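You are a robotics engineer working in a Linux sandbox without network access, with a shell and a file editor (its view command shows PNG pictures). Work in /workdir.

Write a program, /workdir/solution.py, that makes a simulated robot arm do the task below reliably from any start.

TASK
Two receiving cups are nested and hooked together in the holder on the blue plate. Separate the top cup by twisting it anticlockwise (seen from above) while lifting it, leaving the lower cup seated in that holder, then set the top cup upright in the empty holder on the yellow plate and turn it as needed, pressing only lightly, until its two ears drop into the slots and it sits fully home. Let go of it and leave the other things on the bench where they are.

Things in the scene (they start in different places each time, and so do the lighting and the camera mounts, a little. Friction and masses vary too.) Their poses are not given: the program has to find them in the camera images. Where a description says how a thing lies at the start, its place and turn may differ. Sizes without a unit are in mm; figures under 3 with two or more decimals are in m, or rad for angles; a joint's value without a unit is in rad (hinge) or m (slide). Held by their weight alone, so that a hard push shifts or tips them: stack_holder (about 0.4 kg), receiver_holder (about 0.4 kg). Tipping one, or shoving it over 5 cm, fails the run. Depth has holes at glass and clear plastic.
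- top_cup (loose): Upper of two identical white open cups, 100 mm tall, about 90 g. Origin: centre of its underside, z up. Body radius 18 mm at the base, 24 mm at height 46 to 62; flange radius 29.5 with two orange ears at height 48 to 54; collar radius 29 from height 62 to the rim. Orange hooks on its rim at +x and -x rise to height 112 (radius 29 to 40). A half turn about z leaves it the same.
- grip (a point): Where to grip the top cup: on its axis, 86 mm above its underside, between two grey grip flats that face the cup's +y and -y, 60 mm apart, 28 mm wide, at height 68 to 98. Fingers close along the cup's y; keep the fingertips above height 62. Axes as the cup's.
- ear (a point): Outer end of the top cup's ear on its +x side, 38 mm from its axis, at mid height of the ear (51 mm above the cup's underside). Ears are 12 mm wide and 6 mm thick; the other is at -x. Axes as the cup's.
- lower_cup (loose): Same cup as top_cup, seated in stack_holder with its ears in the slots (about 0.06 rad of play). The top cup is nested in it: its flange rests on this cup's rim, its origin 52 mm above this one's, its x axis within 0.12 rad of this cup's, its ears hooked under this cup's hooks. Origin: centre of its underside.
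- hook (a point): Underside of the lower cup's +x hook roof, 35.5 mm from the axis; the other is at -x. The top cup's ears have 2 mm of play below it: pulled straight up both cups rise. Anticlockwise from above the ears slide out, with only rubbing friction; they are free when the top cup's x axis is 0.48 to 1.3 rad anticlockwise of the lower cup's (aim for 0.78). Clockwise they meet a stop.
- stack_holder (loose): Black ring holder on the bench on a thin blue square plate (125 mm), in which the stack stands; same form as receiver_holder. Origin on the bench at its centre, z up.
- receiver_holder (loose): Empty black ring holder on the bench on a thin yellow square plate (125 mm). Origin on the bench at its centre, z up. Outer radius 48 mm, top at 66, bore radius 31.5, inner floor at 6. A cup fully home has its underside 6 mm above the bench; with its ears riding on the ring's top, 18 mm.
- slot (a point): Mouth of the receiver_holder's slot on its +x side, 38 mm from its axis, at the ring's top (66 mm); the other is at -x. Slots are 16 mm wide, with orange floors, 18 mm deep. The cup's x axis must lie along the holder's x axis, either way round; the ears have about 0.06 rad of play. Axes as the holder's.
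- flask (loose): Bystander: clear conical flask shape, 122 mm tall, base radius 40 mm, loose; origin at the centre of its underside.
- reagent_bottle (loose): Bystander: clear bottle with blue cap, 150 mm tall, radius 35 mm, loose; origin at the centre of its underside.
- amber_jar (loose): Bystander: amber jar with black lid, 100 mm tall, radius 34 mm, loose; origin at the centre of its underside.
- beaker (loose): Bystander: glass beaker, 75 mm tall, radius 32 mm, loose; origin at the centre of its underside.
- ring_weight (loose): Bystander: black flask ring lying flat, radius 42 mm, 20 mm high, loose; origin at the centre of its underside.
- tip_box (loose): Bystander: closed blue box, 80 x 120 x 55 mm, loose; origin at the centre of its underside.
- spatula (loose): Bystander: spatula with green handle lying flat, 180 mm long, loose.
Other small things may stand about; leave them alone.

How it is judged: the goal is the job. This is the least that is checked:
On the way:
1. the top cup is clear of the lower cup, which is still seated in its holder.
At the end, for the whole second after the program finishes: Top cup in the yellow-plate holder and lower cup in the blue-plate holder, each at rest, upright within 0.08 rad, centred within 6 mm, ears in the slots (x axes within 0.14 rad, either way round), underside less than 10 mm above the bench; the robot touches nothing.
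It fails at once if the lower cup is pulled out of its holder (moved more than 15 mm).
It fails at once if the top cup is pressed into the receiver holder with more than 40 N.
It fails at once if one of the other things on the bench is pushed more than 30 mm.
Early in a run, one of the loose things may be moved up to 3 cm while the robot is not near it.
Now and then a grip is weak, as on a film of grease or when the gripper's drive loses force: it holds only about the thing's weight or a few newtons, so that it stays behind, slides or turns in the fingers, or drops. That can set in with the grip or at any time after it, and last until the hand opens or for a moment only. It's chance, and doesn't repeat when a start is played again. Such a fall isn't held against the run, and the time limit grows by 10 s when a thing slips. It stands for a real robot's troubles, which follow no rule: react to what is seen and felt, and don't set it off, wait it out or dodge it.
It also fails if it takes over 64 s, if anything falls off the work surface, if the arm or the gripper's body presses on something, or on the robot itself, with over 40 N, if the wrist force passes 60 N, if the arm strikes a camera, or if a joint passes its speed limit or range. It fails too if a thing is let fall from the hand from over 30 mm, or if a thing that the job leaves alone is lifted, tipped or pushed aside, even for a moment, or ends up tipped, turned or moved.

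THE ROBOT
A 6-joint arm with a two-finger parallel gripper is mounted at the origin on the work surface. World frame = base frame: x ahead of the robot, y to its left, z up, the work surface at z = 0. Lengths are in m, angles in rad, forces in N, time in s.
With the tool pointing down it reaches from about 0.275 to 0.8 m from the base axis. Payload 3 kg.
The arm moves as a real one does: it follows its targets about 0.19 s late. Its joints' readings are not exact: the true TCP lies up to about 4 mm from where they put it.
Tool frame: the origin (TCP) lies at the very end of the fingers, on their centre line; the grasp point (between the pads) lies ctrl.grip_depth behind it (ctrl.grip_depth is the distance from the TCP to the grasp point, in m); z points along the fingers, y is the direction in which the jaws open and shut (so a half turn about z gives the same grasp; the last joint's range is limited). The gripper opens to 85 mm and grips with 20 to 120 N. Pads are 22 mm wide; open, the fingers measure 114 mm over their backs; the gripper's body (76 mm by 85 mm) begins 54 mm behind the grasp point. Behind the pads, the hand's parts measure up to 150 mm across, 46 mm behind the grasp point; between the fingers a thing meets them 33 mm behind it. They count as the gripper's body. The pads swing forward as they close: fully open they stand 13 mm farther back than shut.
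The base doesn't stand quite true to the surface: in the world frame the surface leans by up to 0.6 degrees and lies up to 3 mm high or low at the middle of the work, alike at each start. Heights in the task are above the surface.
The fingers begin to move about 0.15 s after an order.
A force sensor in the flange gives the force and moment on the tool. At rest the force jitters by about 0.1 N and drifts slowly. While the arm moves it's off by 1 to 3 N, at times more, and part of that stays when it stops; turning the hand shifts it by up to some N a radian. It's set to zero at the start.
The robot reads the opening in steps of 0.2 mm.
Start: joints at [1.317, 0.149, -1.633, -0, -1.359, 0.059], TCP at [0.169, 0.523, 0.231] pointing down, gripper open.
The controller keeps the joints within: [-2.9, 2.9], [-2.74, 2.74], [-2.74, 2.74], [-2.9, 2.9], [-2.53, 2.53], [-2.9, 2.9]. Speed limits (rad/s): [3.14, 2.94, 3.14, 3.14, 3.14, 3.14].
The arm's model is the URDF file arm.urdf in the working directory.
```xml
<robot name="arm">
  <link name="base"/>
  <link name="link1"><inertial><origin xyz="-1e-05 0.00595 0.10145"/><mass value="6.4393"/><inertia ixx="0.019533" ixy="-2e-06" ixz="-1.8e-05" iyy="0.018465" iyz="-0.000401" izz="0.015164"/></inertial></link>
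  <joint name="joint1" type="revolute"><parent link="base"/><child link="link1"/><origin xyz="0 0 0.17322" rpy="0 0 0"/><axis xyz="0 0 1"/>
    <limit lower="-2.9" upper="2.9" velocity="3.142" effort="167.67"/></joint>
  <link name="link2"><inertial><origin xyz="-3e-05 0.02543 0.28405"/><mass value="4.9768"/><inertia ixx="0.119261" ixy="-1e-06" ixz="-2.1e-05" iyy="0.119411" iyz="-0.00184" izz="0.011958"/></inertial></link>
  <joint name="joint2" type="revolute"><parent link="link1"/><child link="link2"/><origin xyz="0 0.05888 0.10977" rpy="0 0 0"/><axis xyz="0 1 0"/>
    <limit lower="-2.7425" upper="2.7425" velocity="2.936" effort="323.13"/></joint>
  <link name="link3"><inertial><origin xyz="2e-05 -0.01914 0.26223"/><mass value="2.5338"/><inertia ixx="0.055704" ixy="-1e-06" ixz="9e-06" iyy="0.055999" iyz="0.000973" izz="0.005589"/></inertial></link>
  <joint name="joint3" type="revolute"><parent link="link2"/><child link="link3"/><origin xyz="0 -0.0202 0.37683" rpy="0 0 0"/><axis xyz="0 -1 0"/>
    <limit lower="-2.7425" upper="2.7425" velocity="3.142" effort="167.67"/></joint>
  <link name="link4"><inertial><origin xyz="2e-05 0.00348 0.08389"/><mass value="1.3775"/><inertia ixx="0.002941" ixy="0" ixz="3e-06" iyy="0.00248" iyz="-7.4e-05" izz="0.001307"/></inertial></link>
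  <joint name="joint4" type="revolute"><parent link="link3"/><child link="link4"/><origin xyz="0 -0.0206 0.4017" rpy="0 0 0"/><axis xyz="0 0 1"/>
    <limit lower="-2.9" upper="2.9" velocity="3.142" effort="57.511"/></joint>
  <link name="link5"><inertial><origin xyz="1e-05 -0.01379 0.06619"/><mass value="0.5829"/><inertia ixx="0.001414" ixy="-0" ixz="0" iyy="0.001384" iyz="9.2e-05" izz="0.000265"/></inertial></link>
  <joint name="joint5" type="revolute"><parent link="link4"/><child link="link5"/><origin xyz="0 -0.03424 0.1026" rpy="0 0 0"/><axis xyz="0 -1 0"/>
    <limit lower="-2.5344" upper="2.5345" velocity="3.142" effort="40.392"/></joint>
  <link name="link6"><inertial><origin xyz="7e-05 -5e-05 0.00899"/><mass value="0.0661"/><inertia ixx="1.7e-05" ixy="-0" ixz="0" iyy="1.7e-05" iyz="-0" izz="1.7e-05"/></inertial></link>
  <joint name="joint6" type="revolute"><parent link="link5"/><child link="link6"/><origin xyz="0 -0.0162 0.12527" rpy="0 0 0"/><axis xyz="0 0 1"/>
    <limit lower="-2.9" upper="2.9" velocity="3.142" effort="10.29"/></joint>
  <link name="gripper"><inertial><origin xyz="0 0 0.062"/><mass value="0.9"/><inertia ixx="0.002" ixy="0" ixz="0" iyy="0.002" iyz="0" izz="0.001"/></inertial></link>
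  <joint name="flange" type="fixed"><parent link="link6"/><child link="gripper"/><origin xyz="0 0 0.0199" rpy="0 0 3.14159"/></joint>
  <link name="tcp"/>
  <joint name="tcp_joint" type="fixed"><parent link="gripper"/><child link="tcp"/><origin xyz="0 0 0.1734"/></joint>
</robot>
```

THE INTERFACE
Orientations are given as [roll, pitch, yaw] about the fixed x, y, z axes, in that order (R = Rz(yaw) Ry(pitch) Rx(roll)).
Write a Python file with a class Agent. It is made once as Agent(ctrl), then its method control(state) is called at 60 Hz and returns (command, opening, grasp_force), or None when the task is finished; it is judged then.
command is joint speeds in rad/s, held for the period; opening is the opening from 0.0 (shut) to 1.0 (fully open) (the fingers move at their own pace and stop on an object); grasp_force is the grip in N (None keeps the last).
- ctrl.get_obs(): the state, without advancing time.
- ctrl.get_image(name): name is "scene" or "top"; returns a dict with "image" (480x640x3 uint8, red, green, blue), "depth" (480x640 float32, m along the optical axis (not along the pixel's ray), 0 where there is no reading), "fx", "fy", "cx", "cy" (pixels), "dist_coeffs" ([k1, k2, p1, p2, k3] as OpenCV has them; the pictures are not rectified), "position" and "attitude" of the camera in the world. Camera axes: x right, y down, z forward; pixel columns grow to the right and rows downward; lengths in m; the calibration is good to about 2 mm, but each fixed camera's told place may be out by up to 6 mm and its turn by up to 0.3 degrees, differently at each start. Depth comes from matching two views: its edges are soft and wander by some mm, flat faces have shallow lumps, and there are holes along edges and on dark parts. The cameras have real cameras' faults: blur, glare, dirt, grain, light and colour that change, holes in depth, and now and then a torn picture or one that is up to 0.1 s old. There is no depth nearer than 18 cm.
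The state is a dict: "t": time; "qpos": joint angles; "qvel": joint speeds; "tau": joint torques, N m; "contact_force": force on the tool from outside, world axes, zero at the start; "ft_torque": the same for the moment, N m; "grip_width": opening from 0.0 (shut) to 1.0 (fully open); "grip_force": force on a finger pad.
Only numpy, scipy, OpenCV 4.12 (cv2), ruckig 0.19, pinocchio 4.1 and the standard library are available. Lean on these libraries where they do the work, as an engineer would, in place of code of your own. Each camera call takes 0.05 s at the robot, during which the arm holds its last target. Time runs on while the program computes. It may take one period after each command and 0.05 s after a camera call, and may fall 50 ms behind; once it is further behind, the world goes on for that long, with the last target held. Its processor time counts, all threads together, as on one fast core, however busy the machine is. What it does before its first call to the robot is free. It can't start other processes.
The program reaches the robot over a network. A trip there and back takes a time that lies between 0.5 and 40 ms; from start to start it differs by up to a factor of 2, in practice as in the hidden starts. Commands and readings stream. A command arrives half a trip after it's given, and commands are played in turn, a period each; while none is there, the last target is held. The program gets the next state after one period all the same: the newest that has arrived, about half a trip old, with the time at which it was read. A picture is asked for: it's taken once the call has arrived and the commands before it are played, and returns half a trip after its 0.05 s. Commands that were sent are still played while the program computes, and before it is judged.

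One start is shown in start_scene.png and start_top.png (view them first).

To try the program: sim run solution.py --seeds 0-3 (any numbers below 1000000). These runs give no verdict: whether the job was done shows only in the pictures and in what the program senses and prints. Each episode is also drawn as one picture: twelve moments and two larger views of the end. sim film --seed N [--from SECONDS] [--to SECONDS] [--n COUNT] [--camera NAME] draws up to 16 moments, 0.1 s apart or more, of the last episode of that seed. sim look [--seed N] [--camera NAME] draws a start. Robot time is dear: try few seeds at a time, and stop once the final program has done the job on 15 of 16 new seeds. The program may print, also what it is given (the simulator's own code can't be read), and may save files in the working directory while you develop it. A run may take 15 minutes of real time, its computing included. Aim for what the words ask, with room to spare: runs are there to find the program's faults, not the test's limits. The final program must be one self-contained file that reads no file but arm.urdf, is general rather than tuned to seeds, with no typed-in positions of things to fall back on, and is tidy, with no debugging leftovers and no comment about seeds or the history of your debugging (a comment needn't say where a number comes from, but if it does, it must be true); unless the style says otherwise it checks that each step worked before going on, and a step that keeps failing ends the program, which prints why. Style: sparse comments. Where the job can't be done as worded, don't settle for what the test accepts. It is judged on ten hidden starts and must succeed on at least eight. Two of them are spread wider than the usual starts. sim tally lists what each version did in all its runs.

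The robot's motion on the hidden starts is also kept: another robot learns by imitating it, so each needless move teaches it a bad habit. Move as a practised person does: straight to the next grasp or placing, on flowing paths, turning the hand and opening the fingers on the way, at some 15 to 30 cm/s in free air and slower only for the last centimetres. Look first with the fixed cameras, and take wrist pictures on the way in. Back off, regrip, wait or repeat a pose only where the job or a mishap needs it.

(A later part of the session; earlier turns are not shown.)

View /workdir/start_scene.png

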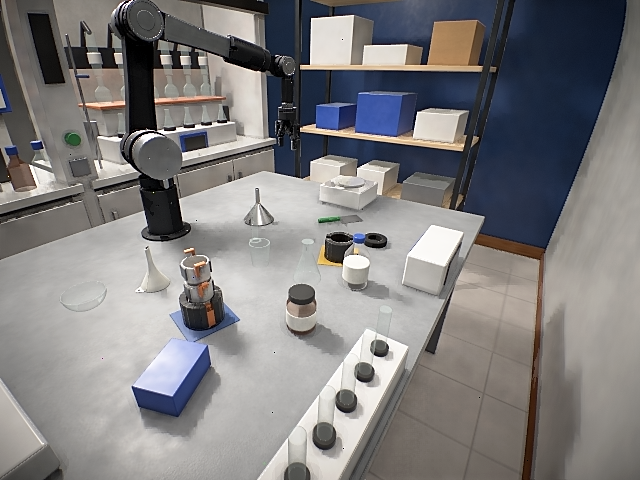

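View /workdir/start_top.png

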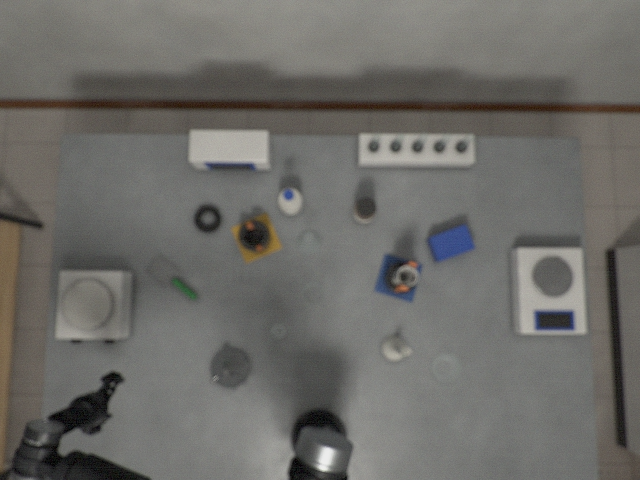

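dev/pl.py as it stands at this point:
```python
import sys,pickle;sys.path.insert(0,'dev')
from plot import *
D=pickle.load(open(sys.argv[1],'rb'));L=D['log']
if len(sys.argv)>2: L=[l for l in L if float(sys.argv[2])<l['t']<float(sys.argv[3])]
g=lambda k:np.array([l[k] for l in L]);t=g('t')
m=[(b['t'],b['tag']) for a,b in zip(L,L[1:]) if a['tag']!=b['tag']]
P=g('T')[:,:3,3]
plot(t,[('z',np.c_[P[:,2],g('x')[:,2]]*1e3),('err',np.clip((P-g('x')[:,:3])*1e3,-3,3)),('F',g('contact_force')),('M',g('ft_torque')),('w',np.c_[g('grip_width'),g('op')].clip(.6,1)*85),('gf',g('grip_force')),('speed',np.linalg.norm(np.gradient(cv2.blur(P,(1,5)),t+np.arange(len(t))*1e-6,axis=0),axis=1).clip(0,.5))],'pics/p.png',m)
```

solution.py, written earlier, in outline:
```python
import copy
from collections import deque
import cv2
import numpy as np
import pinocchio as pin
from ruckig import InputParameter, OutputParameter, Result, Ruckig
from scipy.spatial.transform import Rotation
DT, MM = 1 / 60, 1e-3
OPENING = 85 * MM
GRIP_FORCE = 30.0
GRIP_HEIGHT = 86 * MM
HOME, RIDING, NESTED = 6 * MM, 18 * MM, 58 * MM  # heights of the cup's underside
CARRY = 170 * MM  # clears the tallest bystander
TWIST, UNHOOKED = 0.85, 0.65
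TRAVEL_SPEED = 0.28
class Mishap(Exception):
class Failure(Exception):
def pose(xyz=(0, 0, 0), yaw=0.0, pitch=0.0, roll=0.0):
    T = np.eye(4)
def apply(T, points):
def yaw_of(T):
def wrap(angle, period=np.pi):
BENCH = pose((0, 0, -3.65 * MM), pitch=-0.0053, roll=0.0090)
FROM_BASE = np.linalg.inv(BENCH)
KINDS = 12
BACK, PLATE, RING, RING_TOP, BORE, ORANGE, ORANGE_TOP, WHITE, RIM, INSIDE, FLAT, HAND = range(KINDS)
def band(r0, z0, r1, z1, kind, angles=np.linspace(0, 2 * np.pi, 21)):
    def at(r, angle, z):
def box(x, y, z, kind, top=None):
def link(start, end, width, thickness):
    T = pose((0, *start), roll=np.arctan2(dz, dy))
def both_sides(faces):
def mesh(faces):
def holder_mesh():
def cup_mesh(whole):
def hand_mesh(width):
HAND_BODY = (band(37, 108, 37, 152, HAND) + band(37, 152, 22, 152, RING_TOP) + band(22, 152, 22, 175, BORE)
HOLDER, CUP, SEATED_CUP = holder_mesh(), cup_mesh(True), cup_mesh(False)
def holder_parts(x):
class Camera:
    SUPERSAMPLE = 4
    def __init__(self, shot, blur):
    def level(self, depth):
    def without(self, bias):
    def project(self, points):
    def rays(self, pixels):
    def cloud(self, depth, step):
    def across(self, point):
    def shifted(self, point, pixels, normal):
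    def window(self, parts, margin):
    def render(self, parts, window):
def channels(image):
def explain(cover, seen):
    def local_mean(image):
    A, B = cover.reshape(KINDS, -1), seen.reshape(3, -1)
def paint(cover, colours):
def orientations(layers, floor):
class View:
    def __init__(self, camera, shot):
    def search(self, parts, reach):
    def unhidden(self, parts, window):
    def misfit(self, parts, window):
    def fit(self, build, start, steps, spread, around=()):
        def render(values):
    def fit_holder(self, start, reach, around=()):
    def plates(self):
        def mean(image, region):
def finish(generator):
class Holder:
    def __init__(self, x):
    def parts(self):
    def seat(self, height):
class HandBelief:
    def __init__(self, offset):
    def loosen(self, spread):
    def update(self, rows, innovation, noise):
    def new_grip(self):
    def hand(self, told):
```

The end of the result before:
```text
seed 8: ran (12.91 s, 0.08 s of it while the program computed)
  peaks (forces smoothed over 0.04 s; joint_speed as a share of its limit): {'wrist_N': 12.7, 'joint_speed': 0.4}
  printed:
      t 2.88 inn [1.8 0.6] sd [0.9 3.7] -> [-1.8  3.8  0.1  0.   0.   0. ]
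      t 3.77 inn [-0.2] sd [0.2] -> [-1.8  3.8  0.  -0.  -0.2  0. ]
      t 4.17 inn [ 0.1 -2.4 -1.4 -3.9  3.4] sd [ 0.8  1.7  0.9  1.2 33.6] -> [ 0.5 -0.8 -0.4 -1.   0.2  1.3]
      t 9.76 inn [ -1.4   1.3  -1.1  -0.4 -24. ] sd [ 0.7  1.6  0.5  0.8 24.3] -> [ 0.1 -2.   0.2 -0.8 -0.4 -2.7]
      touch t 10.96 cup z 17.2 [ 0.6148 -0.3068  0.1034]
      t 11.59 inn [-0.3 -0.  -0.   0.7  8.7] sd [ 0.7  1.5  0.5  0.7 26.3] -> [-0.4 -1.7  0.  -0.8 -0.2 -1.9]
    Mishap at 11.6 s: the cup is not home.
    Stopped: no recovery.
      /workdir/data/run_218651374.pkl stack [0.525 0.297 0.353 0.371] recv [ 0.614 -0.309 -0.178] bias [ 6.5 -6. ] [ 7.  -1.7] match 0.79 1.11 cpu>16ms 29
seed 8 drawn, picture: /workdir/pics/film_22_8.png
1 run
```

```bash
cd /workdir; cat > dev/util.py <<'E'
import sys,pickle,glob,os;sys.path.insert(0,'/workdir');sys.path.insert(0,'/workdir/dev')
from solution import *
np.set_printoptions(precision=2,suppress=True,linewidth=200)
def last(k=1): return sorted(glob.glob('/workdir/data/run_*.pkl'),key=os.path.getmtime)[-k]
def load(fn): return pickle.load(open(fn,'rb'))
def panel(view,parts,size=440,window=None,allparts=None):
    cam=view.camera;u0,v0,w,h=window=window or cam.window(parts,6)
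    s=size/max(w,h);sz=(int(w*s),int(h*s))
    c2=copy.copy(cam);c2.focal=cam.focal*s;c2.centre=(cam.centre-(u0,v0)+.5)*s-.5;c2.blur=.1;c2.SUPERSAMPLE=1
    l=c2.render(allparts or parts,(0,0,*sz)).argmax(0)
    a=cv2.resize((255*(view.image[v0:v0+h,u0:u0+w,::-1]/255.)**.75).astype(np.uint8),sz,interpolation=cv2.INTER_CUBIC)
    b=a.copy();b[(l!=np.roll(l,1,0))|(l!=np.roll(l,1,1))]=(0,255,0)
    out=np.zeros((size,size*2,3),np.uint8)
    for i,im in enumerate((a,b)): out[:sz[1],i*size:i*size+sz[0]]=im
    return out
def grid(ims,n,name='pics/z.png'):
    ims=ims+[ims[0]*0]*(-len(ims)%n);cv2.imwrite(name,np.vstack([np.hstack(ims[i:i+n]) for i in range(0,len(ims),n)]))
E
cat > dev/t3.py <<'E'
from util import *
D=load(last());sc=Camera(D['shots'][1],.8)
for l in D['log']:
    if 10.85<l['t']<11.5: print(round(l['t'],3),(l['T'][:3,3]*1e3),(l['x'][:3]*1e3),l['contact_force'],l['ft_torque'],round(yaw_of(l['T']),3))
s=D['shots'][-1];v=View(sc,s);x=finish(View(sc,D['shots'][1]).fit_holder([.621,-.311,-.178],5));print(x[0]*1e3)
x=finish(v.fit_holder([.621,-.311,-.178],5));print(x[0]*1e3)
b=HandBelief((0,0));b.mean=D['log'][-1]['mean'];b.mean[:2]+=(.007,-.0017)
parts=[(CUP,b.cup(s['T']))]+holder_parts(x[0])
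print(b.cup(s['T'])[:3,3]*1e3)
grid([panel(v,parts,900,allparts=parts+[(hand_mesh(.0592),b.hand(s['T']))])],1)
E
export OMP_NUM_THREADS=1 OPENBLAS_NUM_THREADS=1; python3 dev/t3.py; python3 dev/pl.py $(ls -t data/run_*|head -1)
```

View /workdir/pics/z.png

View /workdir/pics/p.png

```text
10.858 [ 614.71 -306.75  103.97] [ 614.28 -306.86  102.04] [-1.61  7.33 -0.97] [-0.01  0.01 -0.07] -0.179
10.875 [ 614.72 -306.75  103.86] [ 614.28 -306.86  101.93] [-1.04  7.75 -0.97] [-0.02  0.   -0.08] -0.179
10.892 [ 614.7  -306.78  103.74] [ 614.28 -306.86  101.81] [-1.46  7.47 -0.93] [-0.    0.01 -0.07] -0.179
10.908 [ 614.71 -306.75  103.63] [ 614.28 -306.86  101.69] [-1.47  7.4   0.05] [ 0.02 -0.   -0.08] -0.179
10.925 [ 614.73 -306.76  103.54] [ 614.28 -306.86  101.58] [-1.56  7.56  0.63] [ 0.04  0.   -0.07] -0.179
10.942 [ 614.75 -306.77  103.47] [ 614.28 -306.86  101.46] [-1.71  7.56  1.68] [ 0.08  0.03 -0.07] -0.179
10.958 [ 614.8  -306.81  103.43] [ 614.28 -306.86  104.93] [-1.48  7.73  2.48] [ 0.12  0.06 -0.08] -0.179
10.975 [ 614.8  -306.8   103.37] [ 614.28 -306.86  104.93] [-1.96  7.79  2.8 ] [ 0.14  0.09 -0.07] -0.179
10.992 [ 614.83 -306.81  103.34] [ 614.28 -306.86  104.93] [-1.56  7.98  3.13] [ 0.16  0.1  -0.06] -0.179
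11.008 [ 614.84 -306.85  103.3 ] [ 614.28 -306.86  104.93] [-1.8   8.26  3.28] [ 0.17  0.11 -0.08] -0.179
11.025 [ 614.83 -306.82  103.26] [ 614.28 -306.86  104.93] [-1.72  8.3   3.11] [ 0.16  0.1  -0.08] -0.179
11.042 [ 614.84 -306.84  103.28] [ 614.28 -306.86  104.93] [-2.01  8.32  3.1 ] [ 0.16  0.12 -0.07] -0.179
11.058 [ 614.85 -306.83  103.28] [ 614.28 -306.86  104.93] [-1.77  8.15  3.19] [ 0.16  0.11 -0.07] -0.179
11.075 [ 614.85 -306.81  103.29] [ 614.28 -306.86  104.93] [-2.1   8.08  3.12] [ 0.17  0.11 -0.07] -0.179
11.092 [ 614.85 -306.82  103.3 ] [ 614.28 -306.86  104.93] [-2.    8.21  3.22] [ 0.16  0.11 -0.07] -0.179
11.108 [ 614.84 -306.82  103.3 ] [ 614.28 -306.86  104.93] [-1.87  8.18  2.94] [ 0.16  0.12 -0.07] -0.179
11.125 [ 614.85 -306.82  103.29] [ 614.28 -306.86  104.93] [-1.62  8.4   3.07] [ 0.16  0.11 -0.07] -0.179
11.142 [ 614.85 -306.83  103.29] [ 614.28 -306.86  104.93] [-1.67  8.11  2.97] [ 0.16  0.11 -0.07] -0.179
11.158 [ 614.85 -306.82  103.28] [ 614.28 -306.86  104.93] [-1.69  8.11  3.14] [ 0.16  0.11 -0.08] -0.179
11.175 [ 614.83 -306.83  103.29] [ 614.28 -306.86  104.93] [-1.94  8.07  2.97] [ 0.16  0.11 -0.07] -0.179
11.192 [ 614.84 -306.84  103.29] [ 614.28 -306.86  104.93] [-1.74  7.98  3.29] [ 0.16  0.11 -0.06] -0.179
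11.208 [ 614.85 -306.82  103.29] [ 614.28 -306.86  104.93] [-1.76  8.18  3.05] [ 0.16  0.11 -0.06] -0.179
11.225 [ 614.85 -306.81  103.3 ] [ 614.28 -306.86  104.93] [-1.75  8.31  3.14] [ 0.16  0.12 -0.07] -0.179
11.242 [ 614.84 -306.83  103.29] [ 614.28 -306.86  104.93] [-1.92  8.13  3.07] [ 0.15  0.11 -0.08] -0.179
11.258 [ 614.84 -306.84  103.29] [ 614.28 -306.86  104.93] [-1.69  8.24  2.92] [ 0.17  0.11 -0.08] -0.179
11.325 [ 614.84 -306.81  103.27] [ 614.28 -306.86  104.93] [-1.72  8.34  2.87] [ 0.15  0.11 -0.07] -0.179
11.342 [ 614.83 -306.83  103.29] [ 614.28 -306.86  104.93] [-1.59  8.2   2.99] [ 0.16  0.11 -0.08] -0.179
11.358 [ 614.84 -306.81  103.28] [ 614.28 -306.86  104.93] [-1.76  7.92  2.72] [ 0.16  0.11 -0.07] -0.179
11.375 [ 614.84 -306.84  103.28] [ 614.28 -306.86  104.93] [-1.75  8.16  3.23] [ 0.16  0.11 -0.08] -0.179
11.392 [ 614.85 -306.83  103.29] [ 614.28 -306.86  104.93] [-1.7   8.17  3.02] [ 0.16  0.11 -0.07] -0.179
11.408 [ 614.82 -306.83  103.27] [ 614.28 -306.86  104.93] [-1.63  8.24  3.16] [ 0.16  0.11 -0.07] -0.179
11.425 [ 614.85 -306.82  103.28] [ 614.28 -306.86  104.93] [-1.8   8.19  2.9 ] [ 0.17  0.11 -0.07] -0.179
11.442 [ 614.84 -306.82  103.29] [ 614.28 -306.86  104.93] [-1.83  8.12  2.93] [ 0.16  0.11 -0.07] -0.179
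11.458 [ 614.85 -306.83  103.3 ] [ 614.28 -306.86  104.93] [-1.68  8.08  3.07] [ 0.16  0.1  -0.07] -0.179
11.475 [ 614.8  -306.82  103.3 ] [ 614.28 -306.86  104.93] [-1.23  7.76  2.87] [ 0.1   0.   -0.08] -0.179
11.492 [ 614.73 -306.78  103.3 ] [ 614.28 -306.86  104.93] [-0.28  7.36  3.13] [ 0.04 -0.11 -0.1 ] -0.179
[ 605.44 -312.95 -182.54]
[ 619.73 -309.41 -181.38]
[ 620.76 -310.07   17.13]
```

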